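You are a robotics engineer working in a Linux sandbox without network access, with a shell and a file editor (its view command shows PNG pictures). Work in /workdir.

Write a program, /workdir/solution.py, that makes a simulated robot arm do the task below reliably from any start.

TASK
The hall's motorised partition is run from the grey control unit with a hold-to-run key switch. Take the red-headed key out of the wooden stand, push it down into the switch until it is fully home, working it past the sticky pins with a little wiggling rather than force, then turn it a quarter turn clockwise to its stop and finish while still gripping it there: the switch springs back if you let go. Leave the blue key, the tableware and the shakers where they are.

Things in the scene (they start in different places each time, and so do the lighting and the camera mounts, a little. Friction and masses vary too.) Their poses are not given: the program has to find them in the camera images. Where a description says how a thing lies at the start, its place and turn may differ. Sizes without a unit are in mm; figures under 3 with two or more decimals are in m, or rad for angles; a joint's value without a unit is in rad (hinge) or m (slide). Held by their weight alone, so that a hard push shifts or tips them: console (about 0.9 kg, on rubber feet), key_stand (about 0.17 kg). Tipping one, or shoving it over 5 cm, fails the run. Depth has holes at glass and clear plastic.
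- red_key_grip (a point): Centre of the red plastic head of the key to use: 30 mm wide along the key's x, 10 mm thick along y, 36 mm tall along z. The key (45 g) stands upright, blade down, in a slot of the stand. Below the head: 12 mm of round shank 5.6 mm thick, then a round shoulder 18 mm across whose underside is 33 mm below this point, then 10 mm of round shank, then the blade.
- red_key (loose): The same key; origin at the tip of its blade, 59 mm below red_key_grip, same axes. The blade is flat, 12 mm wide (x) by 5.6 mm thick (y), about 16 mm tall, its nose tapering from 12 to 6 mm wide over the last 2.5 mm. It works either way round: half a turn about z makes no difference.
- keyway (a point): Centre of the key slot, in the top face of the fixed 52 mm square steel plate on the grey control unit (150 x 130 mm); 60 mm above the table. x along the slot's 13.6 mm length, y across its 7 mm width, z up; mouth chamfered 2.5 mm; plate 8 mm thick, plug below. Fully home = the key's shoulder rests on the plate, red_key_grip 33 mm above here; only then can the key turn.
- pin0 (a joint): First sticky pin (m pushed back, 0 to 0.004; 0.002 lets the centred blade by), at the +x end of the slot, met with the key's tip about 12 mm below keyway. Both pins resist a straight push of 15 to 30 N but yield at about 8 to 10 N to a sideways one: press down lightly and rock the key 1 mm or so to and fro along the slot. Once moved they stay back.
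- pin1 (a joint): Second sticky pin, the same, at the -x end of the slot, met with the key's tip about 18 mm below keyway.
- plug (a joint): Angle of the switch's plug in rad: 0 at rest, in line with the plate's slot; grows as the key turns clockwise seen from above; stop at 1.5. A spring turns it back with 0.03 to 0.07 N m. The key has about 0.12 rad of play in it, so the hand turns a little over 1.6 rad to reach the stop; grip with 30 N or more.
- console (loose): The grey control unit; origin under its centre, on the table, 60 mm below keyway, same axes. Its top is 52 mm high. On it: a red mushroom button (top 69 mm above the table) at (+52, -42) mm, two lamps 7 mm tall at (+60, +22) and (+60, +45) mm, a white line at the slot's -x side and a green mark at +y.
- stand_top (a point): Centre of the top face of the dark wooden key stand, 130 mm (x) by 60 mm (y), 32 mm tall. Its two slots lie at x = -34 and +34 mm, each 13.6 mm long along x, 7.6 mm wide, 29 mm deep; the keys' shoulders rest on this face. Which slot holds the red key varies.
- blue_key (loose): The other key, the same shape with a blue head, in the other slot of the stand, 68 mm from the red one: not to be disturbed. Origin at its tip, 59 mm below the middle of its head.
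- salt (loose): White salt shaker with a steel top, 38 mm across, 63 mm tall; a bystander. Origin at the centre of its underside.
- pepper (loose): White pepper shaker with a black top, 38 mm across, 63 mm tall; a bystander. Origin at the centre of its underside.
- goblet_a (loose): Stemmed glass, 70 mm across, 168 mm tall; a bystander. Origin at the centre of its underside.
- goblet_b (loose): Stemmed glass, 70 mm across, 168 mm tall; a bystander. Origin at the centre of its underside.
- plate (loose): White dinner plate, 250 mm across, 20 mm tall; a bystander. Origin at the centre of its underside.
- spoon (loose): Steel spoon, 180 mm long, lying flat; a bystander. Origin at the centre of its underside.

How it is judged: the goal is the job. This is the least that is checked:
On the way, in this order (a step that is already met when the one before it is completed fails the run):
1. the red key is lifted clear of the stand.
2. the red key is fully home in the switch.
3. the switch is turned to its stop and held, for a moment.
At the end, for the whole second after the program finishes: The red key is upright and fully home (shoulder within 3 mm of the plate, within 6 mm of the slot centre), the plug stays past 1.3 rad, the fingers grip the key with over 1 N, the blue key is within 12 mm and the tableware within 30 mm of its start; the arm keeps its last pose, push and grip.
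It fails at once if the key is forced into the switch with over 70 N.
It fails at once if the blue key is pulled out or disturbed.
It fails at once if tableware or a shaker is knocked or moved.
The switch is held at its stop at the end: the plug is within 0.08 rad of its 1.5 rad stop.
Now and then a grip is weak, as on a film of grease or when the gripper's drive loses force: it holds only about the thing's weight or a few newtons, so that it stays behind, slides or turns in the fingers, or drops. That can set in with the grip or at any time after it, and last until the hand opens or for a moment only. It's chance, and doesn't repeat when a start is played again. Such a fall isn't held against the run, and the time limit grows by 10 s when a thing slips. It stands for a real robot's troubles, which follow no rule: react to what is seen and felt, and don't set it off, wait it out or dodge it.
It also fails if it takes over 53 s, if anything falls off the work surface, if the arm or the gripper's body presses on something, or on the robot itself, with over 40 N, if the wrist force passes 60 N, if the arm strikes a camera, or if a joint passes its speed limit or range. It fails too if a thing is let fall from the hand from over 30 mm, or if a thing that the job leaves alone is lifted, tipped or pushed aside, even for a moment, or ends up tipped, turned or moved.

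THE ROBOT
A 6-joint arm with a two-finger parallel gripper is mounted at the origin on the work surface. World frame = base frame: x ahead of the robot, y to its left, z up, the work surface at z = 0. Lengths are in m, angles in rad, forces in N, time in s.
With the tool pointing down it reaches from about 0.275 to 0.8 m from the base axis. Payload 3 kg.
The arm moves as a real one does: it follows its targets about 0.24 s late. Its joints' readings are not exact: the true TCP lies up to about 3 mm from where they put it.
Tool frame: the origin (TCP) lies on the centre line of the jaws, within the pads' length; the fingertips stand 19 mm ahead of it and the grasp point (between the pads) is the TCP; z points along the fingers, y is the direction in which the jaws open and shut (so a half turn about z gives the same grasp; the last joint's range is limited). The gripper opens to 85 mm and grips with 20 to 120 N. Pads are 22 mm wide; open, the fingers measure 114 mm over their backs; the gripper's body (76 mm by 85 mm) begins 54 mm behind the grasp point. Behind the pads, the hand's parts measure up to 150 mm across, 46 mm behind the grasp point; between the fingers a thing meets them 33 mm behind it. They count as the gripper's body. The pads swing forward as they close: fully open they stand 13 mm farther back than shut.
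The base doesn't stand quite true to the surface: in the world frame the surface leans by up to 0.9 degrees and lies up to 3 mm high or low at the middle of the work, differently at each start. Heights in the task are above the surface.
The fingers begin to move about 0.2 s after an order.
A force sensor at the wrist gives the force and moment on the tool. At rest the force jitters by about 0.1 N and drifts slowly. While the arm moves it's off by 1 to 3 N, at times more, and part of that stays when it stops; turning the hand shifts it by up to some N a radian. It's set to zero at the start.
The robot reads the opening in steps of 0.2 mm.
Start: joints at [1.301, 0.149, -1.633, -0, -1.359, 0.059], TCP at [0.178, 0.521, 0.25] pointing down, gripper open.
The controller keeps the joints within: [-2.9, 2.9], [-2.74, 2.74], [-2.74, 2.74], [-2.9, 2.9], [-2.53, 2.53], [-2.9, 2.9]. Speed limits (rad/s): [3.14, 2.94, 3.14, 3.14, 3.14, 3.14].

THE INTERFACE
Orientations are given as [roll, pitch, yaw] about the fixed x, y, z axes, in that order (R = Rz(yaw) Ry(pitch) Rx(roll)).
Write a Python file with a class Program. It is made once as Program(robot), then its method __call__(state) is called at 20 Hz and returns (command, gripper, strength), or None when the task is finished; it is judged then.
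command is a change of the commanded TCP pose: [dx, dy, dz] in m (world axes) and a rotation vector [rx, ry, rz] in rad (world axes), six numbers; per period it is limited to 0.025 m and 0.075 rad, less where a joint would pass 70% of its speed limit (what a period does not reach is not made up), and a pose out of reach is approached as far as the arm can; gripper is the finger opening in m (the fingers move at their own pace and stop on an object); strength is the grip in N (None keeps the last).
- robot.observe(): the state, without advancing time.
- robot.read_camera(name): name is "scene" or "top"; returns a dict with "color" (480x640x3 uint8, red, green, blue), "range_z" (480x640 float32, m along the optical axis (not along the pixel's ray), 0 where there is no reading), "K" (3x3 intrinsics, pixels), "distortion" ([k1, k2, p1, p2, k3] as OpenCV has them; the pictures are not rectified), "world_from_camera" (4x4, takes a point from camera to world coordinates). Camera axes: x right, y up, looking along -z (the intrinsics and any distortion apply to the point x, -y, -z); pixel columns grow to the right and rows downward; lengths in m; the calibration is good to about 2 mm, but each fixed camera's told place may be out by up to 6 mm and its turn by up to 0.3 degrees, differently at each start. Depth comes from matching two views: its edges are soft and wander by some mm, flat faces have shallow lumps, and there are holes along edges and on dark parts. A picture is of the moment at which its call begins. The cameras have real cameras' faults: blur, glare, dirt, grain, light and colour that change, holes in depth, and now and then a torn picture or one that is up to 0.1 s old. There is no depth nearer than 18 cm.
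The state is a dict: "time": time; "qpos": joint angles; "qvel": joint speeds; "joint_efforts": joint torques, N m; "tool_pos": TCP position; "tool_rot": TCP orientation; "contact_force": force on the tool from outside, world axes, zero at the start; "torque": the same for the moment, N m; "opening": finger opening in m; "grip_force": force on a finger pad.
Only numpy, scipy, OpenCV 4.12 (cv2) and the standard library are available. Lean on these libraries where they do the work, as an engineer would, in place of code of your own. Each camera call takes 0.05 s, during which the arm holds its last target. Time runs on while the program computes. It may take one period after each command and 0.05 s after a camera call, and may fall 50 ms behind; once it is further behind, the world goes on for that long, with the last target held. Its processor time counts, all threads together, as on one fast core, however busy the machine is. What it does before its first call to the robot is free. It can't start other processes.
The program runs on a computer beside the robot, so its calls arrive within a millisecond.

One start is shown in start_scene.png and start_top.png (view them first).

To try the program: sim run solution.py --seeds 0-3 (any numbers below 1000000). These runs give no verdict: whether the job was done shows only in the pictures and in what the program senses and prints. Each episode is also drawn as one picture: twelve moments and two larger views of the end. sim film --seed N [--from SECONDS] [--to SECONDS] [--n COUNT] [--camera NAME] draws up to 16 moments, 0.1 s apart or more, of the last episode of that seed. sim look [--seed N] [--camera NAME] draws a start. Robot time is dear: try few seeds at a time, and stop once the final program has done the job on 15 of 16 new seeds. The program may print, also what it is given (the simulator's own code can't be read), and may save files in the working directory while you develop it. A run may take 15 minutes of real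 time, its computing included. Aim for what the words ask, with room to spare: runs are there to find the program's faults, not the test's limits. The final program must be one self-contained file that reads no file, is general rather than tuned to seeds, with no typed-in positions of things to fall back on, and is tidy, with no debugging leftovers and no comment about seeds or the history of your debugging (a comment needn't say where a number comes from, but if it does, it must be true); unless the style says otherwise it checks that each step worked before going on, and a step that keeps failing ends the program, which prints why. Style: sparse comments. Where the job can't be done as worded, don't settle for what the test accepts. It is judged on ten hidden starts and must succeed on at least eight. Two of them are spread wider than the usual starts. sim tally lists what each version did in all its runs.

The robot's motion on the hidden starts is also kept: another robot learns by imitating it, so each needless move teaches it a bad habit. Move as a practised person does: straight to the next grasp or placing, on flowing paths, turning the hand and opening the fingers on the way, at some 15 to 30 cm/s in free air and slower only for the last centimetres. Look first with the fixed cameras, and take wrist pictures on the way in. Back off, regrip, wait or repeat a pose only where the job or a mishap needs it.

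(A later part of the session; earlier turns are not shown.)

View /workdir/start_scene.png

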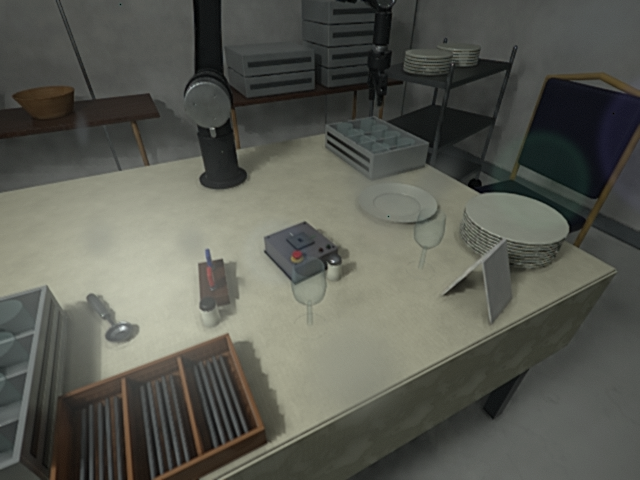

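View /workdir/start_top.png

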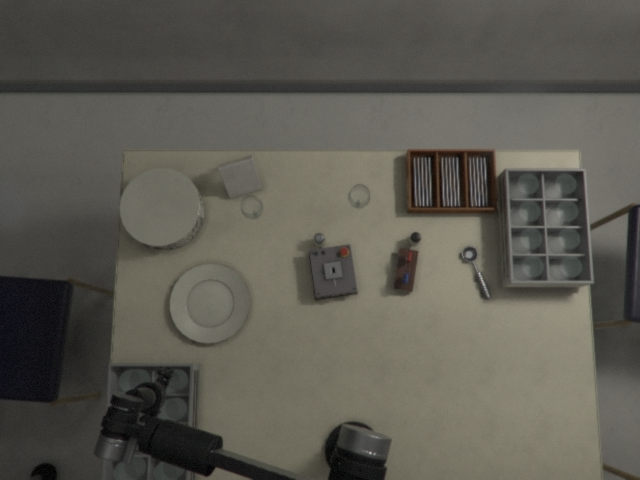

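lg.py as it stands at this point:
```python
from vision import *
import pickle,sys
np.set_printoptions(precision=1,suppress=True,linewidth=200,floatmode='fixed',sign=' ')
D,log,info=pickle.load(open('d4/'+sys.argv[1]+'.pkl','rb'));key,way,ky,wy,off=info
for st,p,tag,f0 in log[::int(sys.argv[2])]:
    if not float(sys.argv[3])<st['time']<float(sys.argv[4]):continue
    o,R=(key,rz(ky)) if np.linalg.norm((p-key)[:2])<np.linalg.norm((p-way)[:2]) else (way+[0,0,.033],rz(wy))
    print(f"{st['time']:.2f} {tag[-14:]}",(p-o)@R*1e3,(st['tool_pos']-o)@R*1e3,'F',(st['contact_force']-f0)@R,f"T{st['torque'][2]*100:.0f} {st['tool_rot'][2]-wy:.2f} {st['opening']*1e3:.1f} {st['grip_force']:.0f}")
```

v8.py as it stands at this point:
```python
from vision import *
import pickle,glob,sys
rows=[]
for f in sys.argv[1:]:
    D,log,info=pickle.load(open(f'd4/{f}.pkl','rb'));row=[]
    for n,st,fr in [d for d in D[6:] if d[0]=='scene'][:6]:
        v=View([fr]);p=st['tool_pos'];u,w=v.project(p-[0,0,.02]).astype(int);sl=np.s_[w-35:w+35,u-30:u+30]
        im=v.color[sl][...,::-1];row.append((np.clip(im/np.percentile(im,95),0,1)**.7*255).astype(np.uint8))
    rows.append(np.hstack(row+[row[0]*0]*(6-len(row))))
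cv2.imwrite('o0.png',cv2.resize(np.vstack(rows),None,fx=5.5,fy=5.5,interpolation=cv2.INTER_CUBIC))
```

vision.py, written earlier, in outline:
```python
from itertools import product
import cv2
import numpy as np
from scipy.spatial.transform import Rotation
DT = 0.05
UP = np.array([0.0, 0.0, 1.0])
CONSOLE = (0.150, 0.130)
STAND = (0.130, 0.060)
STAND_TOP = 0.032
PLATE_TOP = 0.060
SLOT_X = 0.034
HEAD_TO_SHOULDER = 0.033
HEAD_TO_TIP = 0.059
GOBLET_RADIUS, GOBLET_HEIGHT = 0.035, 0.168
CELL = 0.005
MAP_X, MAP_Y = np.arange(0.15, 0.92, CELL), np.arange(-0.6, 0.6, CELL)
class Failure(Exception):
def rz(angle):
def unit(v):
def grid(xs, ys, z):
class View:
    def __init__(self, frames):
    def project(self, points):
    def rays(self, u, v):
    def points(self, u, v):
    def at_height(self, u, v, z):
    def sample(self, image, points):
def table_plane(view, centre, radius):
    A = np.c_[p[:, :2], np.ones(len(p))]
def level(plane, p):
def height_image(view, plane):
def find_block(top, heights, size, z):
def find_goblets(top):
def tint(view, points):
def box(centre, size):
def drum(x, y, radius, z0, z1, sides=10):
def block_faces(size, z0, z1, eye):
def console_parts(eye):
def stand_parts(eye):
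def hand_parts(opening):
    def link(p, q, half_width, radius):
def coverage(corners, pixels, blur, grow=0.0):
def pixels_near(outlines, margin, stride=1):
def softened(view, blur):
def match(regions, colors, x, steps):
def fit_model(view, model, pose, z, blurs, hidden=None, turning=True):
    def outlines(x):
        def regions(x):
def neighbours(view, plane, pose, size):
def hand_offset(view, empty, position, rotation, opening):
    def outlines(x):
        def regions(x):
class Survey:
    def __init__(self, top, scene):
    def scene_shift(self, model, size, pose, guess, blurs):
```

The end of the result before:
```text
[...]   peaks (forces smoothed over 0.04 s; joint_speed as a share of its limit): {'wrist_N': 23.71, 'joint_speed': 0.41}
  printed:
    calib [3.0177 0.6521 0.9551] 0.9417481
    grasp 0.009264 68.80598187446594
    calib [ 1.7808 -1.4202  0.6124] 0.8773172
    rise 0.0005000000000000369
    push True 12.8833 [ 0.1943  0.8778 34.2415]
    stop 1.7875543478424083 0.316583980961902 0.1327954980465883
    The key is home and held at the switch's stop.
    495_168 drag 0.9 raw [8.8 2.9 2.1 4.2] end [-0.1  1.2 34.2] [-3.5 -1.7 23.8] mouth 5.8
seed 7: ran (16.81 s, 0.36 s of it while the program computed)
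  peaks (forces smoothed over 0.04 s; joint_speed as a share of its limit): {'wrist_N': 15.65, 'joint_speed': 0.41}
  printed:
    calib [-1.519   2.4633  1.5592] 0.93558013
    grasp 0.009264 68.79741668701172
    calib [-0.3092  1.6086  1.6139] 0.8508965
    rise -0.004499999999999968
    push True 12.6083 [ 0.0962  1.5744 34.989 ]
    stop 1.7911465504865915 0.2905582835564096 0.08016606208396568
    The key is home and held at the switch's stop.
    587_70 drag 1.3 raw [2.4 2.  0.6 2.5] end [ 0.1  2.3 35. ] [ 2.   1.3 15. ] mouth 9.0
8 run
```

```bash
cd /workdir; for a in "672_72 4 9 18" "429_135 3 10 14" "621_179 3 9.3 18.3" "622_108 3 9.3 13" "666_128 3 10 12" "587_70 3 9.3 11"; do echo $a; python3 lg.py $a | cut -c1-6,16-; done; python3 v8.py 672_72 429_135 621_179 666_128
```

```text
672_72 4 9 18
9.16 rhome [  0.0   0.0  25.3] [-0.1  0.5 28.0] F [-0.0 -0.0  0.3] T-2 0.00 9.1 68
9.36 rhome [-0.0 -0.0 24.6] [  0.1   0.6  27.5] F [-1.4 -1.2  8.8] T-0 0.00 9.1 69
9.56 rhome [-0.1 -0.0 25.7] [  0.3   0.7  27.3] F [-2.2 -1.4 12.0] T-1 0.00 9.1 70
9.76 rhome [-0.2 -0.7 25.7] [  0.3   0.7  27.3] F [-2.1 -1.4 11.9] T-0 0.00 9.1 70
9.96 rhome [-0.2 -3.3 26.1] [  0.3   0.7  27.2] F [-1.0 -0.8 15.2] T-1 0.00 9.1 70
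10.16 _home [  0.2   0.7  27.0] [  0.2   0.6  26.9] F [-0.3  0.0 22.3] T-1 0.00 9.1 72
10.36 _home [  0.2   0.7  27.0] [  0.2   0.7  26.9] F [-0.3 -0.0 22.2] T-1 0.00 9.1 72
10.56 _home [  0.2   0.0  27.0] [  0.2   0.7  26.9] F [-0.2 -0.0 22.2] T-1 0.00 9.1 72
10.76 _home [ 0.2 -2.5 27.0] [  0.2   0.7  26.9] F [-0.3  0.0 22.3] T-1 0.00 9.1 72
10.96 _home [ 0.2 -4.3 27.0] [  0.2   0.7  26.9] F [-0.4 -0.0 22.3] T-2 0.00 9.1 72
11.16 _home [ 0.2 -4.9 27.7] [  0.1   0.6  26.8] F [  0.8   1.0  26.4] T-3 0.00 9.1 72
11.36 _home [ 0.3 -4.0 27.7] [-0.0  0.6 26.7] F [  2.2   2.1  28.9] T-3 0.01 9.1 73
11.56 _home [ 0.4 -1.7 27.7] [  0.0   0.5  26.7] F [  2.1   2.1  28.9] T-4 0.01 9.1 73
11.76 _home [  0.5   1.5  27.7] [  0.0   0.6  26.7] F [  2.1   2.1  29.0] T-3 0.01 9.1 73
11.96 _home [  0.6   4.6  27.4] [  0.1   0.6  26.8] F [-0.1 -0.0 22.1] T-2 0.00 9.1 72
12.16 _home [  0.4   6.8  26.7] [  0.9   1.2  26.9] F [-3.4 -3.8 20.8] T1 0.00 9.1 71
12.36 _home [  0.4   7.2  26.8] [  1.4   3.1  26.7] F [ 0.2 -7.6 22.5] T6 -0.00 9.1 71
12.56 _home [  0.5   5.5  26.8] [  1.5   3.3  26.6] F [-0.2 -9.6 22.8] T7 -0.00 9.1 71
12.76 _home [  0.5   2.2  26.9] [  1.5   3.3  26.6] F [-0.1 -9.4 22.9] T7 -0.00 9.1 71
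12.96 _home [ 1.0 -2.2 26.8] [  1.5   3.4  26.6] F [-0.2 -9.5 22.9] T6 -0.00 9.1 71
13.16 _home [  1.5   3.1  27.3] [  1.3   3.1  26.3] F [ 2.7 -4.8 31.5] T2 0.00 9.1 73
13.36 _home [  1.7   2.7  27.3] [  1.3   3.1  26.3] F [ 2.4 -5.3 31.1] T3 0.00 9.1 73
13.56 _home [  1.9   2.3  27.3] [  1.3   3.1  26.3] F [ 2.5 -5.2 31.2] T3 0.00 9.1 73
13.76 _home [ 2.0 -0.7 27.3] [  1.3   3.1  26.3] F [ 2.4 -5.3 31.2] T3 0.00 9.1 73
13.96 _home [ 2.2 -3.1 27.3] [  1.3   3.1  26.3] F [ 2.4 -5.2 31.2] T4 0.00 9.1 73
14.16 _home [ 2.3 -4.2 27.3] [  1.5   2.7  26.3] F [-0.4  0.7 30.4] T-3 0.01 9.1 73
14.36 _home [ 2.2 -3.5 27.1] [  1.5   2.2  26.5] F [  0.8   5.1  25.2] T-6 0.01 9.1 72
14.56 _home [ 2.2 -1.5 27.4] [  1.4   1.8  26.4] F [-0.0  1.6 26.9] T-4 0.01 9.1 72
14.76 _home [  2.2   1.4  27.4] [  1.4   1.8  26.4] F [-0.0  1.4 26.9] T-3 0.01 9.1 72
14.96 _home [  2.2   4.6  27.4] [  1.4   1.7  26.4] F [-0.1  1.2 26.8] T-3 0.01 9.1 72
15.16 _home [  2.1   7.1  26.2] [  1.9   2.0  26.7] F [-3.3 -1.9 18.6] T-0 0.00 9.1 71
15.36 _home [  2.9   2.6  25.2] [  3.0   2.9  25.6] F [ 6.6 -5.8 13.3] T5 -0.00 9.1 70
15.56 _home [  3.3   2.1  23.9] [  3.2   3.0  25.3] F [ 6.0 -5.5 13.2] T3 -0.00 9.1 70
15.76 _home [  3.7   1.7  23.9] [  3.2   3.0  25.3] F [ 6.1 -5.2 13.3] T4 0.00 9.1 70
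15.96 _home [  4.0   0.5  23.9] [  3.3   3.1  25.3] F [ 4.8 -6.3 13.5] T5 0.00 9.1 70
16.16 _home [ 4.3 -2.5 23.9] [  3.3   3.1  25.3] F [ 4.8 -6.1 13.4] T4 0.00 9.1 70
16.36 _home [ 4.5 -4.8 24.1] [  3.8   2.7  25.0] F [ 3.5 -1.6 16.5] T1 0.01 9.1 71
16.56 _home [  4.1   2.5  23.3] [  3.8   1.8  23.7] F [ 1.6 -0.0  0.6] T-1 0.01 9.1 68
16.76 _home [  4.3   2.6  21.8] [  3.7   1.6  22.9] F [ 3.7  0.1  0.8] T-0 0.00 9.1 68
16.96 _home [  4.4   2.7  19.7] [  3.2   1.4  20.7] F [ 3.0 -0.3  0.7] T-1 0.00 9.1 68
17.16 _home [  4.4   2.7  17.4] [  3.8   1.7  20.0] F [-0.3 -0.1  0.2] T-2 0.00 9.1 68
17.36 _home [  4.4   2.7  15.0] [  3.6   1.6  18.6] F [ 0.2  0.1  0.3] T-2 0.00 9.1 68
17.56 _home [  4.4   2.7  12.7] [  4.4   2.0  17.1] F [-0.2 -1.7  0.6] T-0 0.00 9.1 68
17.76 _home [  6.5   2.5  10.4] [  5.2   2.7  15.4] F [-0.3 -3.3  1.0] T0 -0.00 9.1 68
17.96 _home [ 4.5  2.4  8.1] [  4.8   3.1  12.5] F [-5.5 -1.2  5.7] T-3 -0.00 9.1 69
429_135 3 10 14
10.04 _home [  0.0   0.0  26.7] [  0.1   0.3  29.6] F [ 0.0  0.4  0.0] T1 -0.00 9.3 68
10.19 _home [  0.0   0.0  25.6] [  0.1   0.3  28.3] F [ 0.0  0.2  0.1] T-2 -0.00 9.3 68
10.34 _home [  0.0   0.0  24.6] [  0.1   0.3  27.1] F [-0.1 -0.0 -0.1] T-0 -0.00 9.3 68
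10.49 _home [  0.0   0.0  23.5] [  0.1   0.3  26.2] F [-1.0 -0.1  4.8] T-0 -0.00 9.3 69
10.64 _home [-0.1  0.0 24.4] [  0.4   0.2  25.8] F [-3.1  1.1 12.7] T-1 0.00 9.3 70
10.79 _home [-0.2  0.0 24.6] [  0.4   0.2  25.7] F [-3.6  1.1 15.1] T-1 0.00 9.3 70
10.94 _home [-0.4  0.0 24.6] [  0.4   0.2  25.7] F [-3.5  0.9 15.1] T-2 0.00 9.3 70
11.09 _home [-0.6  0.0 24.5] [  0.4   0.2  25.7] F [-3.6  1.0 15.0] T-2 0.00 9.3 70
11.24 _home [-0.7  1.4 24.6] [  0.4   0.2  25.7] F [-3.6  1.0 15.1] T-1 0.00 9.3 70
11.39 _home [-0.9  3.2 24.4] [  0.4   0.5  25.7] F [-3.1 -1.8 13.8] T0 -0.00 9.3 70
11.54 _home [-0.9  4.6 23.7] [  0.2   1.4  25.7] F [-1.2 -1.9  8.6] T-0 0.00 9.3 70
11.69 _home [-0.4  2.5 22.6] [-0.7  3.0 25.0] F [-1.2 -0.2  1.7] T-1 0.00 9.3 68
11.84 _home [-0.5  2.5 21.4] [-0.9  3.5 24.1] F [-3.6  0.3  6.5] T-1 0.00 9.3 69
11.99 _home [-0.8  2.5 22.5] [-0.9  3.5 23.6] F [-5.7 -0.0 15.3] T-2 0.00 9.3 70
12.14 _home [-1.1  2.5 22.6] [-0.8  3.5 23.5] F [-6.3 -0.2 16.8] T-2 0.00 9.3 70
12.29 _home [-1.5  2.6 22.6] [-0.8  3.5 23.5] F [-6.3 -0.2 16.8] T-2 0.00 9.3 70
12.44 _home [-1.8  2.6 22.9] [-0.9  3.4 23.4] F [-5.3  0.6 19.3] T0 0.00 9.3 71
12.59 _home [-2.0  2.6 22.4] [-1.3  3.3 23.0] F [-3.5  1.3 11.7] T-1 0.00 9.3 70
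12.74 _home [-2.0  2.6 21.1] [-2.5  2.9 21.4] F [-0.7  0.1  0.0] T-0 0.00 9.3 68
12.89 _home [-2.0  2.6 19.4] [-2.5  3.0 21.2] F [-1.5 -0.0  0.3] T-1 0.00 9.3 68
13.04 _home [-2.1  2.6 17.6] [-2.4  3.0 20.7] F [-2.8  0.1  0.6] T-2 0.00 9.3 68
13.19 _home [-2.2  2.6 15.9] [-2.3  3.0 20.1] F [-3.7 -0.0  0.6] T-1 0.00 9.3 68
13.34 _home [-2.4  2.6 14.1] [-1.6  3.2 19.5] F [-3.7  0.1  1.4] T-2 0.00 9.3 68
13.49 _home [-2.5  2.6 12.4] [-1.7  3.5 17.2] F [-1.4  0.2  0.3] T-1 0.00 9.3 68
13.64 _home [-1.1  2.6 10.6] [-1.7  3.7 14.9] F [ 0.0  0.1  0.1] T0 0.00 9.3 68
13.79 _home [-0.9  2.6  8.9] [-1.7  3.6 13.0] F [-1.3 -0.1  2.8] T-1 0.00 9.3 68
13.94 _home [-3.2  2.7  7.3] [-2.5  3.3 10.6] F [-5.2  0.8  2.2] T-1 0.00 9.3 68
621_179 3 9.3 18.3
9.34 rhome [  0.0   0.0  30.5] [  0.2   0.2  33.4] F [-0.0  0.2  0.3] T-0 0.00 9.3 68
9.49 rhome [  0.0   0.0  29.4] [  0.2   0.2  32.1] F [-0.0 -0.0  0.1] T-2 0.00 9.3 68
9.64 rhome [  0.0   0.0  28.4] [  0.2   0.1  31.0] F [ 0.1 -0.1  0.3] T-1 0.00 9.3 68
9.79 rhome [  0.0   0.0  27.3] [  0.1   0.1  29.9] F [-0.1 -0.1  0.2] T-2 0.00 9.3 68
9.94 rhome [  0.0   0.0  26.1] [  0.1   0.1  28.8] F [-0.1 -0.2 -0.0] T0 0.00 9.3 68
10.09 _home [  0.0   0.0  24.6] [  0.1   0.1  27.7] F [ 0.1  0.0  0.2] T-0 0.00 9.3 68
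10.24 _home [  0.0   0.0  22.8] [  0.2   0.1  26.6] F [-0.3 -0.4  3.4] T-1 0.00 9.3 68
10.39 _home [-0.0  0.0 21.0] [  0.5   0.5  25.5] F [-0.2  3.0  1.3] T-1 0.00 9.3 68
10.54 _home [-0.1  0.2 22.7] [  0.5   0.6  24.1] F [-4.1  3.6 12.9] T-2 0.00 9.3 70
10.69 _home [-0.3  0.3 22.9] [  0.4   0.9  24.0] F [-2.6  0.3 15.3] T-1 0.00 9.3 71
10.84 _home [-0.3  0.3 22.7] [  0.3   1.0  24.0] F [-2.4 -0.4 13.8] T-1 0.00 9.3 70
10.99 _home [-0.2  0.3 22.7] [  0.3   1.0  24.0] F [-2.1 -0.5 13.7] T0 0.00 9.3 70
11.14 _home [  1.6   0.2  22.7] [  0.3   1.0  24.0] F [-2.1 -0.6 13.7] T-2 0.00 9.3 70
11.29 _home [  0.9   0.2  22.7] [  0.3   1.0  24.0] F [-2.2 -0.6 13.7] T-1 0.00 9.3 70
11.44 _home [-1.6  0.3 22.3] [  0.0   0.8  22.8] F [-2.2  2.1 -0.7] T-1 0.00 9.3 68
11.59 _home [-0.9  0.5 20.5] [-0.1  0.8 22.4] F [-3.0  3.4  1.9] T-1 0.00 9.3 68
11.74 _home [-0.5  0.6 18.8] [-0.5  0.3 21.2] F [-0.0  4.1  1.2] T-2 0.00 9.3 68
11.89 _home [  1.2   0.7  17.0] [-0.4  0.4 20.8] F [-0.2  2.6  0.8] T-0 -0.00 9.3 68
12.04 _home [  0.2   0.8  15.3] [-0.3  0.5 19.9] F [-1.3  1.7  1.0] T-1 -0.00 9.3 68
12.19 _home [-2.0  0.8 13.6] [-0.2  0.6 17.0] F [-1.9  1.5  0.9] T-1 -0.00 9.3 68
12.34 _home [-2.8  0.8 11.9] [-0.2  0.6 15.9] F [-2.8  1.0  1.3] T-2 -0.00 9.3 68
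12.49 _home [-1.4  0.8 10.2] [-1.4  0.8 13.4] F [ 0.2 -0.3 -0.1] T-1 0.00 9.3 68
12.64 _home [ 0.7  0.8  8.6] [-1.9  0.9 12.5] F [-0.9 -0.3  0.8] T-0 0.00 9.3 68
12.79 _home [ 0.9  0.8  7.3] [-1.9  0.8 10.5] F [-0.8  0.4  4.0] T-2 0.00 9.3 69
12.94 _home [-0.9  0.8  6.3] [-1.9  0.8  7.3] F [ 0.1  0.8  8.4] T0 0.00 9.3 69
13.09 _home [-0.9  0.8  5.4] [-1.8  0.9  6.7] F [-1.3 -0.5  9.0] T-1 0.00 9.3 70
13.24 urn [-1.4  0.9  6.0] [-1.7  1.1  6.7] F [-2.6 -1.1  7.8] T-0 0.00 9.3 70
13.39 urn [-1.4  0.9  6.0] [-1.5  1.7  6.6] F [-2.2 -0.7  6.5] T1 -0.00 9.3 69
13.54 urn [-1.5  0.8  6.0] [-1.5  1.8  6.6] F [-3.0 -1.0  6.9] T-0 -0.05 9.3 69
13.69 urn [-1.7  0.7  6.0] [-1.5  1.7  6.6] F [-3.3 -5.6  7.5] T4 -0.15 9.3 69
13.84 urn [-1.8  0.3  6.0] [-1.5  1.7  6.6] F [-2.5 -6.6  7.2] T14 -0.31 9.3 69
13.99 urn [-2.0  0.0  6.0] [-1.4  1.7  6.6] F [-2.0 -6.4  6.5] T25 -0.49 9.3 69
14.14 /move [-2.0  0.0  6.0] [-1.4  1.7  6.6] F [-0.3 -4.4  5.1] T32 -0.68 9.3 69
14.29 /move [-2.0  0.0  6.0] [-1.4  1.7  6.6] F [-2.2 -3.7  4.9] T31 -0.78 9.3 69
14.44 /move [-2.0  0.0  6.0] [-1.5  1.7  6.5] F [-0.4 -2.3 10.2] T24 -0.79 9.3 70
14.59 /move [-2.0  0.0  6.0] [-1.5  1.7  6.5] F [-0.5 -1.6  9.9] T15 -0.72 9.3 70
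14.74 /move [-2.0  0.0  6.0] [-1.4  1.7  6.5] F [ 0.5 -2.9  8.7] T13 -0.59 9.3 70
14.89 /move [-2.0  0.0  6.0] [-1.4  1.7  6.5] F [ 0.8 -2.2  7.8] T11 -0.44 9.3 70
15.04 /move [-2.0  0.0  6.0] [-1.4  1.7  6.5] F [ 0.5 -2.7  7.3] T5 -0.28 9.3 69
15.19 /move [-2.0  0.0  6.0] [-1.4  1.8  6.4] F [ 0.0 -0.5  9.3] T2 -0.15 9.3 70
15.34 /wait [-2.0  0.0  6.0] [-1.3  1.9  6.2] F [-0.3 -0.7  9.0] T-2 -0.06 9.3 70
15.54 /wait [-2.0  0.0  6.0] [-1.3  1.9  6.1] F [ 0.2  1.3  6.0] T-1 -0.02 9.3 69
15.69 /wait [-2.0  0.0  6.0] [-1.5  1.7  5.9] F [-0.1  0.2  1.1] T-0 -0.01 15.1 0
15.89 /move [-2.0  0.2  5.7] [-2.6  0.8  4.6] F [-0.2  0.3  0.7] T-1 -0.00 32.0 0
16.04 /move [-2.2  1.0  4.6] [-2.7  0.7  4.4] F [-0.2  0.1  0.6] T-1 -0.00 32.0 0
16.19 /wait [-2.2  1.1  4.5] [-2.7  0.7  4.4] F [-0.2  0.2  0.7] T-1 -0.00 32.0 0
16.34 /wait [-2.2  1.1  4.5] [-2.4  0.9  4.4] F [-0.0  0.1  0.8] T-0 -0.00 32.0 0
16.49 /wait [-2.2  1.1  4.5] [-2.3  1.0  4.4] F [-0.2  0.1  0.4] T-0 -0.00 18.7 0
16.64 _home [-2.2  1.1  3.5] [-2.3  1.0  4.4] F [-0.1  0.4  0.8] T-1 -0.00 9.3 69
16.79 _home [-2.2  1.1  2.3] [-2.3  1.0  4.4] F [-0.1  0.4  0.8] T-2 -0.00 9.3 69
16.94 _home [-2.2  1.1  1.4] [-2.1  1.3  4.4] F [-2.2 -0.4  0.8] T-2 -0.00 9.3 69
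17.09 _home [-1.6  1.0  0.5] [-2.0  1.4  4.1] F [-3.0  0.1  2.0] T-2 -0.00 9.3 69
17.24 _home [-2.5  1.0 -0.4] [-1.9  1.5  3.8] F [-3.8 -0.9  3.4] T-1 -0.00 9.3 69
17.39 _home [-2.7  0.9 -1.3] [-1.8  1.6  3.5] F [-4.7  0.2  4.6] T-1 -0.00 9.3 69
17.54 _home [-2.8  0.9 -2.2] [-1.6  1.7  3.0] F [-4.3 -0.3  7.7] T-1 -0.00 9.3 70
17.69 _home [-2.9  0.8 -3.1] [-1.4  1.8  2.1] F [-1.4 -0.7  6.4] T-1 -0.00 9.3 70
17.84 _home [-2.9  0.8 -4.0] [-1.5  1.7  0.1] F [ 1.6  1.1  1.9] T-1 -0.00 9.3 69
17.99 _home [-2.8  0.9 -4.9] [-1.8  1.4 -1.7] F [ 3.9  0.3  1.9] T-0 -0.00 9.3 69
18.14 _home [-2.6  0.9 -3.8] [-1.8  1.4 -2.4] F [  3.9   0.1  12.6] T-1 -0.00 9.3 71
18.29 urn [-2.0  1.2 -3.0] [-1.8  1.3 -2.4] F [  4.0   0.1  12.5] T-1 -0.00 9.3 71
622_108 3 9.3 13
9.32 rhome [  0.0   0.0  24.2] [  0.2   0.1  26.8] F [ 0.2  0.1 -0.0] T0 0.00 9.3 68
9.47 rhome [  0.0   0.0  23.2] [  0.4   0.1  25.9] F [ 0.9  0.1  1.6] T0 0.00 9.3 68
9.62 rhome [ 0.0 -0.0 22.1] [ 0.7 -0.0 25.2] F [ 2.0  0.1  4.0] T0 0.00 9.3 68
9.77 rhome [ 0.0 -0.0 22.7] [ 1.0 -0.1 24.6] F [ 1.9  0.3  9.4] T-0 0.00 9.3 69
9.92 rhome [ 0.2 -0.1 21.5] [ 1.2 -0.1 23.4] F [ 4.8  0.1  1.0] T1 0.00 9.3 68
10.07 _home [ 0.4 -0.1 19.9] [ 0.9 -0.0 22.6] F [ 4.9 -0.2  1.3] T0 0.00 9.3 68
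10.22 _home [ 0.6 -0.2 18.1] [  0.6   0.1  21.7] F [ 4.9 -0.5  1.4] T1 0.00 9.3 68
10.37 _home [ 0.7 -0.3 16.3] [  0.4   0.1  20.1] F [ 3.6 -0.3  1.1] T-0 0.00 9.3 68
10.52 _home [ 0.9 -0.3 14.6] [  0.5   0.1  18.2] F [ 3.1 -0.4  0.8] T0 0.00 9.3 68
10.67 _home [ 1.1 -0.4 12.8] [  0.5   0.1  16.4] F [ 2.0 -0.0  0.6] T-2 0.00 9.3 68
10.82 _home [ 2.9 -0.4 11.1] [  0.6   0.0  14.7] F [ 0.9  0.2  0.3] T-0 0.00 9.3 68
10.97 _home [ 1.9 -0.4  9.4] [  0.7   0.0  12.4] F [ 0.3 -0.0  2.3] T0 0.00 9.3 68
11.12 _home [-0.3 -0.4  7.7] [ 0.8 -0.0 10.3] F [-1.3 -0.1  2.5] T1 0.00 9.3 68
11.27 _home [-1.3 -0.3  6.1] [ 1.1 -0.1  9.7] F [-3.9 -0.2  2.6] T-1 0.00 9.3 68
11.42 _home [ 0.3 -0.3  5.6] [ 0.8 -0.0  7.5] F [-0.4 -0.1  9.7] T-0 0.00 9.3 69
11.57 _home [ 2.4 -0.3  5.6] [ 1.0 -0.1  7.1] F [-1.4  0.5 12.0] T-0 0.00 9.3 70
11.72 _home [ 2.9 -0.3  5.8] [ 1.0 -0.1  7.1] F [-1.3  0.4 13.6] T-0 0.00 9.3 70
11.87 _home [ 0.8 -0.3  4.2] [ 0.8 -0.0  5.0] F [ 2.7 -0.4  1.6] T-1 0.00 9.3 69
12.02 _home [ 0.5 -0.4  2.8] [ 0.6  0.0  3.9] F [ 3.6 -0.9 -1.9] T-0 0.00 9.3 68
12.17 _home [ 1.0 -0.4  1.8] [ 0.7 -0.0  3.9] F [ 1.3  0.0 -0.6] T0 0.00 9.3 68
12.32 _home [ 1.0 -0.4  0.9] [ 0.9 -0.1  3.8] F [-1.3 -0.0  0.7] T-1 0.00 9.3 68
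12.47 _home [ 1.0 -0.4  0.0] [ 1.0 -0.1  2.6] F [-2.5 -0.1  1.6] T-0 0.00 9.3 68
12.62 _home [ 0.9 -0.4 -0.9] [ 1.1 -0.1  1.6] F [-3.9 -0.3  0.6] T1 0.00 9.3 68
12.77 urn [ 0.9 -0.2  0.7] [ 1.3 -0.2  1.4] F [-6.5  0.3  8.1] T-1 0.00 9.3 69
12.92 urn [ 0.5 -0.1  0.7] [ 1.4 -0.2  1.4] F [-7.2  0.6  8.5] T1 0.00 9.3 69
666_128 3 10 12
10.04 _home [  0.0   0.0  26.3] [  0.4   0.1  29.5] F [ 0.0 -0.1  0.2] T-3 0.00 9.3 68
10.19 _home [  0.0   0.0  25.3] [  0.3   0.1  28.2] F [-0.1 -0.0  2.8] T-3 0.00 9.3 68
10.34 _home [-0.0  0.1 24.2] [  0.6   0.3  27.1] F [ 0.1  3.4  1.1] T-4 0.00 9.3 68
10.49 _home [-0.1  0.3 23.2] [  0.5   0.3  26.0] F [-0.1  4.9  3.3] T-4 0.00 9.3 69
10.64 _home [-0.1  0.5 22.1] [  0.6   0.4  25.6] F [-1.1  4.3  8.3] T-5 0.00 9.3 69
10.79 _home [-0.1  0.7 22.9] [  0.3   0.9  24.3] F [ 0.3  4.6  0.8] T-2 0.00 9.3 68
10.94 _home [-0.2  0.9 21.7] [-0.1  1.0 23.3] F [ 1.3  4.1  1.4] T-3 0.00 9.3 68
11.09 _home [-0.1  1.1 20.3] [-0.1  1.0 23.3] F [ 1.3  4.2  1.5] T-4 0.00 9.3 68
11.24 _home [-0.2  1.2 18.5] [  0.1   1.1  22.2] F [ 0.2  3.4  0.7] T-3 0.00 9.3 68
11.39 _home [-0.2  1.4 16.7] [  0.0   1.1  20.2] F [ 0.4  4.4  1.1] T-4 0.00 9.3 68
11.54 _home [-0.3  1.6 15.0] [  0.0   1.1  18.7] F [ 0.3  4.3  1.3] T-3 -0.00 9.3 68
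11.69 _home [-0.3  1.8 13.2] [  0.0   1.1  17.0] F [ 0.1  4.4  1.5] T-5 -0.00 9.3 68
11.84 _home [  1.1   1.8  11.5] [-0.1  1.4 15.2] F [ 2.1  0.3  0.7] T-3 -0.00 9.3 68
11.99 _home [ 1.3  1.9  9.8] [-0.0  1.4 13.3] F [ 1.7  0.7  3.0] T-2 -0.00 9.3 69
587_70 3 9.3 11
9.31 rhome [  0.0   0.0  26.6] [-0.1  0.4 29.1] F [-0.1 -0.1 -0.2] T-1 -0.00 9.1 68
9.46 rhome [  0.0   0.0  25.2] [-0.1  0.4 28.1] F [-0.2 -0.2 -0.2] T0 -0.00 9.1 68
9.61 rhome [-0.0  0.0 23.4] [  0.1   0.5  27.0] F [-0.4  1.8  0.6] T-0 -0.00 9.1 68
9.76 rhome [-0.0  0.1 21.6] [  0.1   0.5  25.5] F [-0.1  2.5  0.7] T-2 -0.00 9.1 68
9.91 rhome [-0.1  0.2 19.9] [  0.2   0.6  24.4] F [-1.6  4.8  0.8] T-0 -0.00 9.1 68
10.06 _home [-0.1  0.3 18.1] [-0.1  0.8 21.9] F [ 0.0  3.3  0.6] T-2 0.00 9.1 68
10.21 _home [  1.2   0.5  16.4] [-0.1  0.9 20.1] F [-0.2  3.4  0.6] T-2 -0.00 9.1 68
10.36 _home [  1.4   0.6  14.7] [-0.0  0.9 18.3] F [-0.2  2.9  0.6] T-2 -0.00 9.1 68
10.51 _home [-0.7  0.7 13.0] [  0.1   1.0  15.8] F [-0.2  3.4  0.8] T-2 -0.00 9.1 68
10.66 _home [-2.3  0.8 11.3] [  0.3   1.1  15.0] F [-2.3  2.0  1.7] T-1 -0.00 9.1 68
10.81 _home [-1.5  1.0  9.6] [-0.7  0.9 12.9] F [-3.0  4.1  4.3] T-2 -0.00 9.1 69
10.96 _home [ 0.6  1.1  8.1] [-1.4  1.0 11.2] F [-0.5  2.5  2.5] T-1 -0.00 9.1 69
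```

```bash
cd /workdir; cat > v11.py <<'E'
from vision import *
import pickle,glob,sys
T=[]
for f in sys.argv[1:]:
    D,log,(key,way,ky,wy,off)=pickle.load(open(f'd4/{f}.pkl','rb'));S=Survey(View([d[2] for d in D[:3]]),View([d[2] for d in D[3:6]]))
    def tile(v,c,polys,r=25,k=10):
        u,w=v.project(c).round().astype(int);im=v.color[w-r:w+r,u-r:u+r,::-1];im=(np.clip(im/np.percentile(im,97),0,1)**.7*255).astype(np.uint8)
        im=cv2.resize(im,None,fx=k,fy=k,interpolation=cv2.INTER_CUBIC)
        for p in polys:
            q=(v.project(p)-[u-r,w-r]+.5)*k-.5;cv2.polylines(im,[cv2.convexHull(q.round().astype(np.int32))],True,(0,255,0),1)
        return im
    R=rz(wy);st=D[7][1];Rt=Rotation.from_euler('xyz',st['tool_rot']).as_matrix()
    a=tile(S.scene,S.keyway,[box((0,0,z),s)@R.T+S.keyway for z,s in((0,(.052,.052,0)),(0,(.0136,.007,0)),(-.008,(.15,.13,0)))])
    b=tile(View([D[7][2]]),st['tool_pos']+off-[0,0,.025],[p@Rt.T+st['tool_pos']+off for p in hand_parts(.0095)[2:4]+[drum(0,0,.009,.030,.033),box((0,0,.051),(.012,.0056,.016))]])
    T.append(np.vstack([a,b]))
cv2.imwrite('o0.png',np.vstack([np.hstack(T[:4]),np.hstack(T[4:])]))
E
python3 v11.py 672_72 429_135 621_179 622_108 666_128 495_168 587_70 664_206
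```

View /workdir/o0.png

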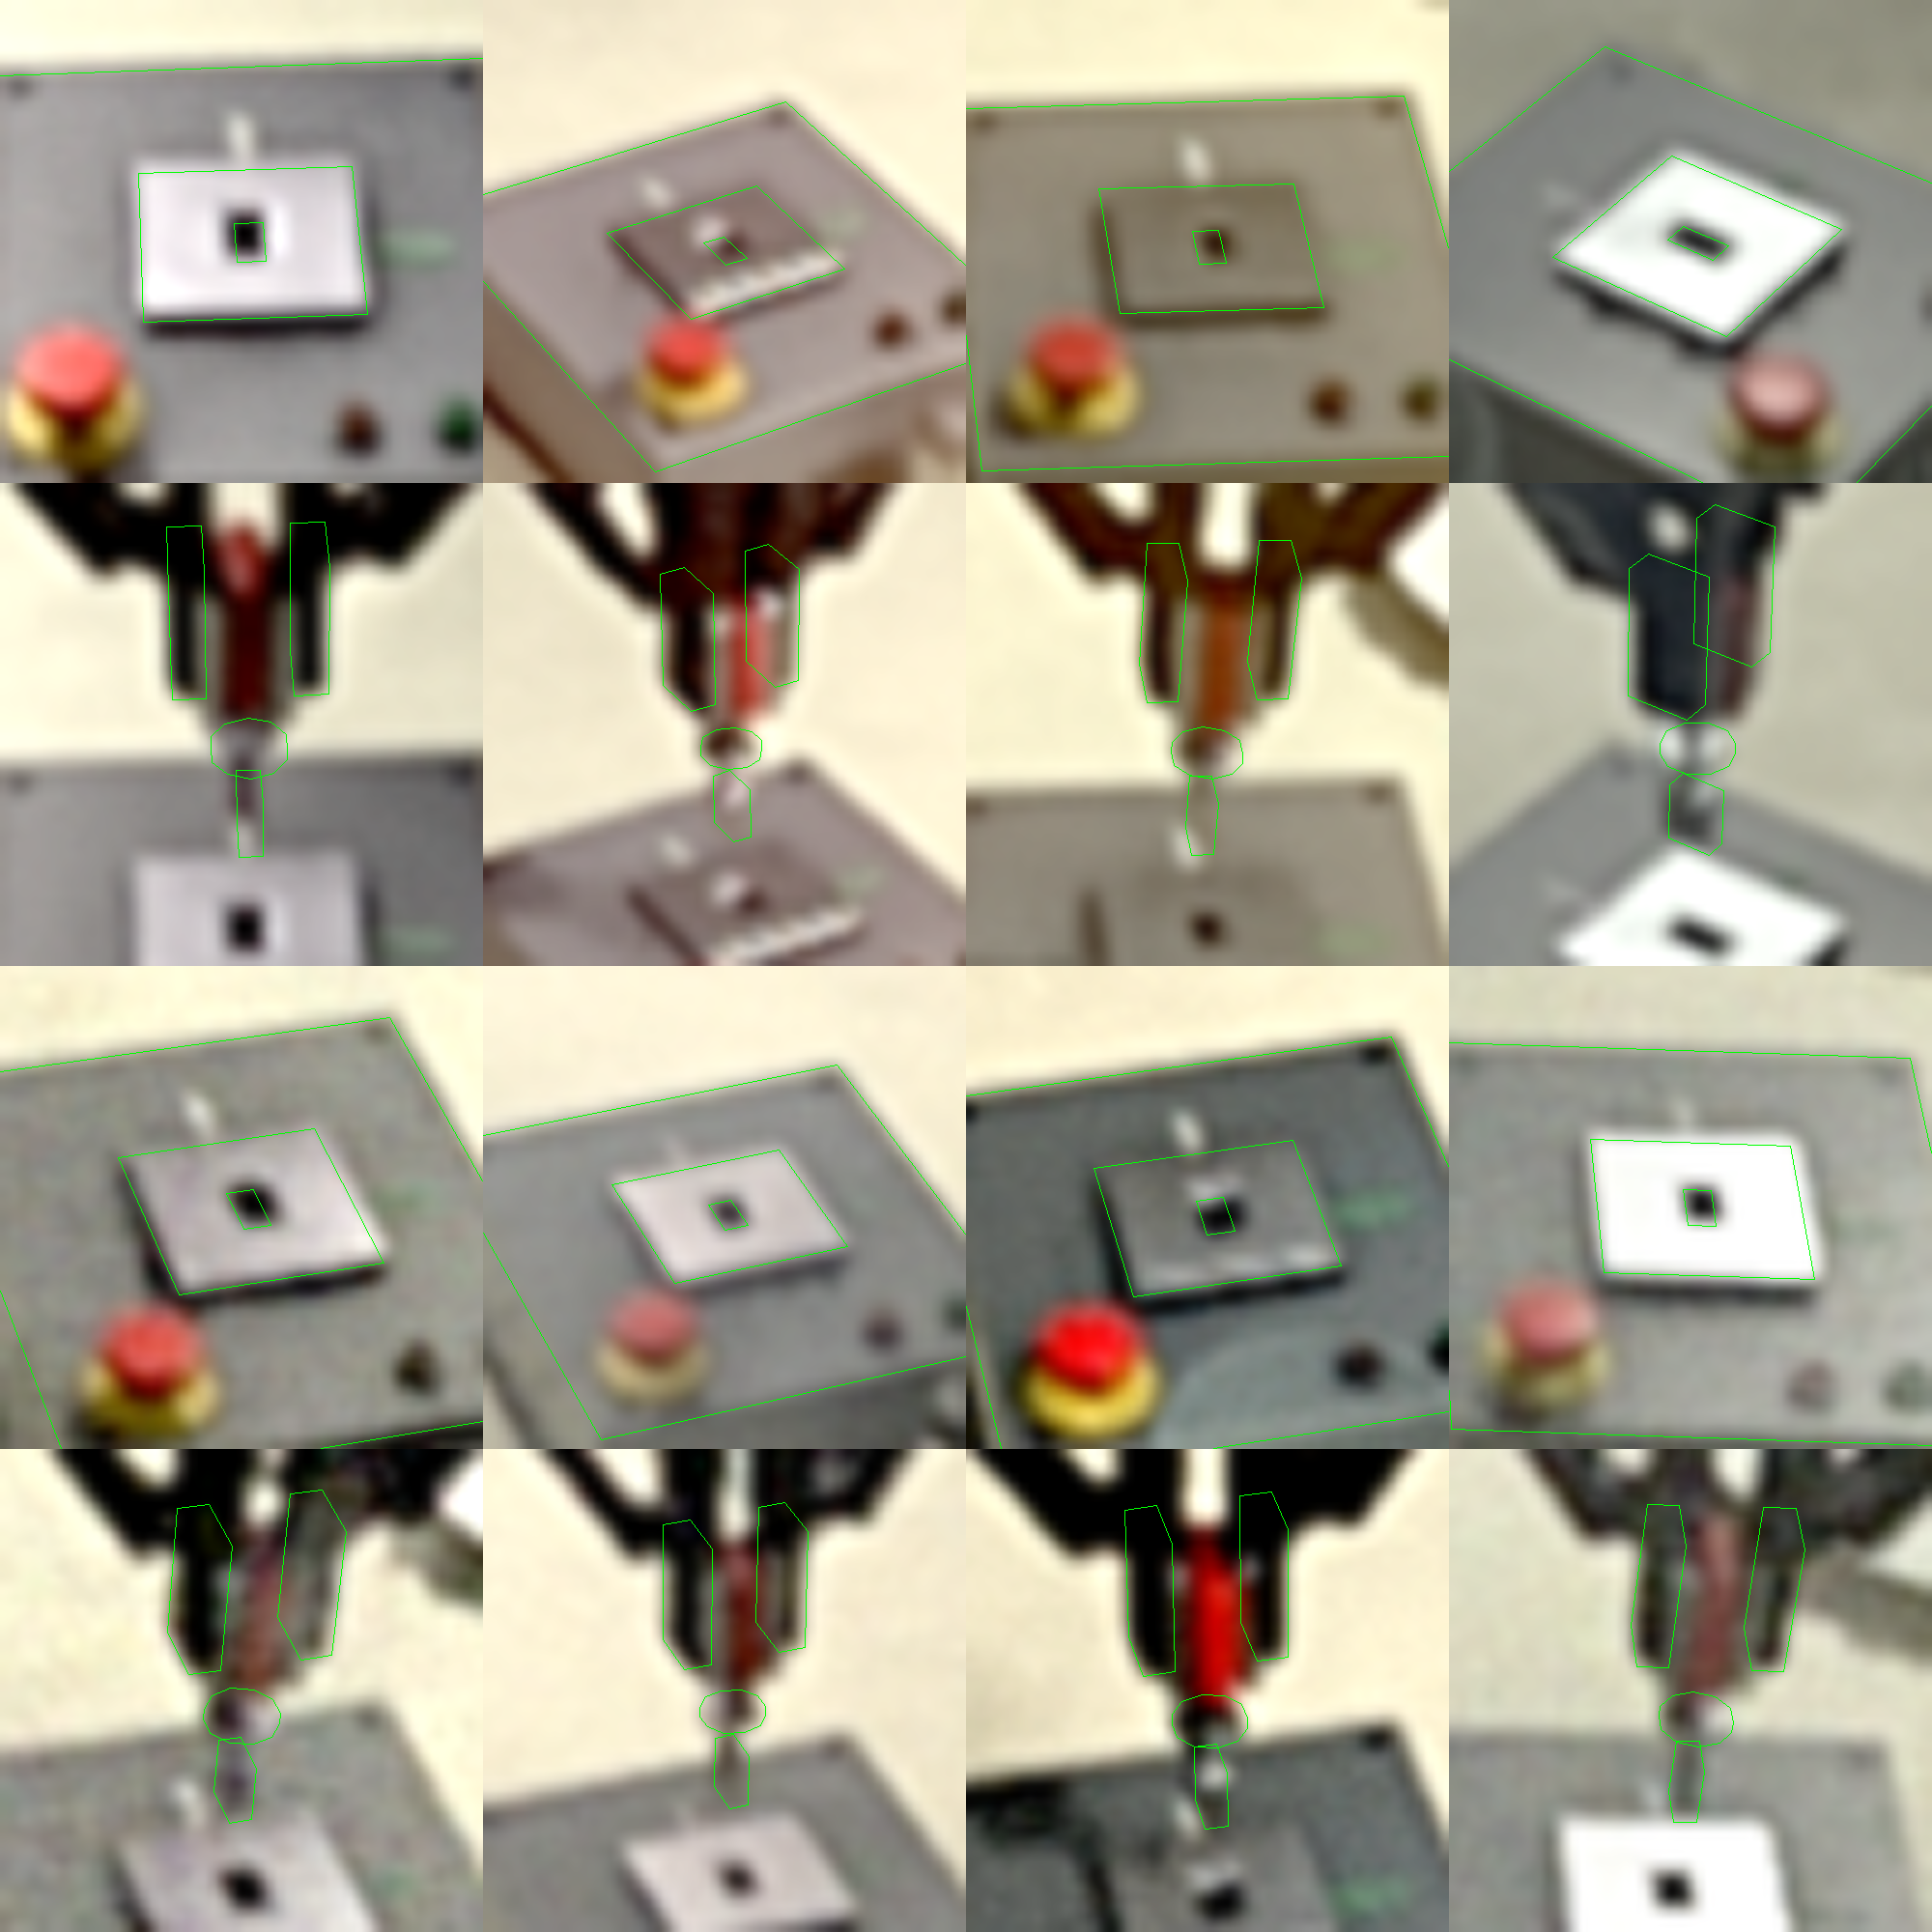

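```bash
cd /workdir; cat > v12.py <<'E'
import vision
from vision import *
import pickle,glob,sys
np.set_printoptions(precision=1,suppress=True,linewidth=200,floatmode='fixed',sign=' ')
def nb(view, plane, pose, size):
    u, v = pixels_near([view.project(box((*pose[:2], 0.04), (0.26, 0.26, 0.08)))], 1)
    p = view.points(u, v)
    outside = (abs((p - [*pose[:2], 0]) @ rz(pose[2]))[:, :2] - np.array(size) / 2).max(1) > 0.008
    front=(p-pose)[:,:2]@(view.eye-pose)[:2]>0
    mask = np.zeros((480, 640), np.uint8)
    mask[v, u] = outside & front&(p[:, 2] - level(plane, p) > 0.015) & (view.depth[v, u] > 0)
    return cv2.dilate(cv2.morphologyEx(mask, cv2.MORPH_OPEN, np.ones((3, 3))), np.ones((9, 9))) > 0
def plate(eye): return console_parts(eye)[4:8]
def slot(eye): return console_parts(eye)[7:8]
def keys(eye): return stand_parts(eye)[3:]
def upper(eye): return stand_parts(eye)[2:]
T=[];obs={'672_72':(5,1.5),'429_135':(-2.8,3.2),'621_179':(-1.5,1.5),'622_108':(1.8,-.1),'666_128':(0,2.3),'495_168':(0,1),'587_70':(-.5,2),'664_206':(0,.5)}
for f in obs:
    D,log,(key,way,ky,wy,off)=pickle.load(open(f'd4/{f}.pkl','rb'));S=Survey(View([d[2] for d in D[:3]]),View([d[2] for d in D[3:6]]))
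    sc=S.scene;c=np.r_[S.keyway[:2],wy];z=level(S.plane,c);print(f,obs[f])
    h=height_image(S.top,S.top_plane);s0=fit_model(S.top,stand_parts,find_block(S.top,h,STAND,.032),0,(2,.8))[0]
    c0=fit_model(S.top,console_parts,c-S.top_shift,0,(2,.8))[0]
    print('  scene',*[(fit_model(sc,m,c,z,(.8,),turning=False)[0]-c)@rz(wy)*1e3 for m in(console_parts,plate,slot)],'top',*[(fit_model(S.top,m,c0,0,(.8,),turning=False)[0]-c0)@rz(wy)*1e3 for m in(plate,slot)])
    s=s0+S.raw[1];z=level(S.plane,s);hid=nb(sc,S.plane,s,STAND);r=[fit_model(sc,m,s,z,(1.5,.8),hid,turning=False) for m in(stand_parts,upper,keys)]
    print('  stand-console shift',S.raw[1]*1e3-S.raw[0]*1e3,*[((q[0]-s0-S.raw[0])*1e3,round(float(q[1]),2)) for q in r],'topkeys',(fit_model(S.top,keys,s0,0,(.8,),turning=False)[0]-s0)*1e3)
    s=r[0][0];rr=40;k=6
    u,w=sc.project(np.r_[s[:2],.035]).round().astype(int);im=sc.color.copy();im[hid]*=[1,1,.6];im=im[w-rr:w+rr,u-rr:u+rr,::-1];im=(np.clip(im/np.percentile(im,97),0,1)**.7*255).astype(np.uint8)
    im=cv2.resize(im,None,fx=k,fy=k,interpolation=cv2.INTER_CUBIC)
    for p in stand_parts(np.array([1,1,1]))[2:]:
        q=(sc.project(p@rz(s[2]).T+[*s[:2],z])-[u-rr,w-rr]+.5)*k-.5;cv2.polylines(im,[cv2.convexHull(q.round().astype(np.int32))],True,(0,255,0),1)
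    T.append(im)
cv2.imwrite('o0.png',np.vstack([np.hstack(T[:4]),np.hstack(T[4:])]))
E
OMP_NUM_THREADS=1 python3 v12.py
```

View /workdir/o0.png

```text
672_72 (5, 1.5)
  scene [-1.9 -0.0  0.0] [-2.6 -1.0  0.0] [-3.4 -1.4  0.0] top [ 1.7  1.4  0.0] [ 1.7  1.4  0.0]
  stand-console shift [ 6.5 -4.3  0.0] (array([ 3.0, -3.8,  0.0]), 0.66) (array([-4.3, -3.0,  0.0]), 0.76) (array([-8.4, -3.3,  0.0]), 0.77) topkeys [-3.2 -2.7  0.0]
429_135 (-2.8, 3.2)
  scene [-0.3 -0.4  0.0] [-1.7  2.1  0.0] [ 2.7  1.0  0.0] top [ 0.9  1.2  0.0] [ 0.8  0.8  0.0]
  stand-console shift [-2.9  2.7  0.0] (array([-3.1,  2.8,  0.0]), 0.91) (array([-1.5,  2.9,  0.0]), 0.88) (array([ 2.6,  1.1,  0.0]), 0.6) topkeys [ 3.6  0.1  0.0]
621_179 (-1.5, 1.5)
  scene [ 0.1  0.2  0.0] [-2.6  1.1  0.0] [-1.7  3.0  0.0] top [ 1.9  3.2  0.0] [ 2.0  3.5  0.0]
  stand-console shift [-0.5  2.1  0.0] (array([-0.6,  2.1,  0.0]), 0.94) (array([ 0.1,  2.0,  0.0]), 0.9) (array([ 1.4,  1.1,  0.0]), 0.78) topkeys [ 2.3  0.6  0.0]
622_108 (1.8, -0.1)
  scene [ 0.2 -0.3  0.0] [ 0.3  0.4  0.0] [ 0.1  1.4  0.0] top [ 1.8 -1.5  0.0] [ 1.6 -1.4  0.0]
  stand-console shift [-2.3  0.9  0.0] (array([-2.5,  0.9,  0.0]), 0.96) (array([-2.7,  1.1,  0.0]), 0.96) (array([-2.6,  1.3,  0.0]), 0.91) topkeys [-0.7 -0.1  0.0]
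666_128 (0, 2.3)
  scene [-0.9  0.5  0.0] [-1.3  2.0  0.0] [-1.9  2.3  0.0] top [ 1.6  2.3  0.0] [ 1.4  2.0  0.0]
  stand-console shift [ 3.7 -1.5  0.0] (array([ 3.6, -1.5,  0.0]), 0.93) (array([ 3.3, -1.1,  0.0]), 0.9) (array([ 6.0, -2.3,  0.0]), 0.64) topkeys [-0.0  1.2  0.0]
495_168 (0, 1)
  scene [ 0.5 -0.4  0.0] [-1.3  0.6  0.0] [-2.1  0.7  0.0] top [ 0.4  1.8  0.0] [ 0.7  1.2  0.0]
  stand-console shift [-6.6  1.2  0.0] (array([-6.6,  1.2,  0.0]), 0.82) (array([-7.6,  1.2,  0.0]), 0.77) (array([-9.2,  0.9,  0.0]), 0.7) topkeys [-0.8 -1.1  0.0]
587_70 (-0.5, 2)
  scene [ 0.4  0.0  0.0] [ 0.9  1.7  0.0] [ 2.2  1.5  0.0] top [ 2.4  1.6  0.0] [ 2.6  1.4  0.0]
  stand-console shift [-1.8  0.5  0.0] (array([-1.9,  0.5,  0.0]), 0.91) (array([ 0.3,  0.1,  0.0]), 0.92) (array([ 0.9, -0.2,  0.0]), 0.76) topkeys [ 4.3 -1.2  0.0]
664_206 (0, 0.5)
  scene [ 0.3  0.0  0.0] [-0.1  1.3  0.0] [-2.6  0.8  0.0] top [ 1.0  4.5  0.0] [ 0.6  2.3  0.0]
  stand-console shift [-3.0 -1.3  0.0] (array([-3.1, -1.3,  0.0]), 0.92) (array([-0.4, -0.7,  0.0]), 0.86) (array([ 2.5, -0.5,  0.0]), 0.78) topkeys [ 1.0  0.9  0.0]
```

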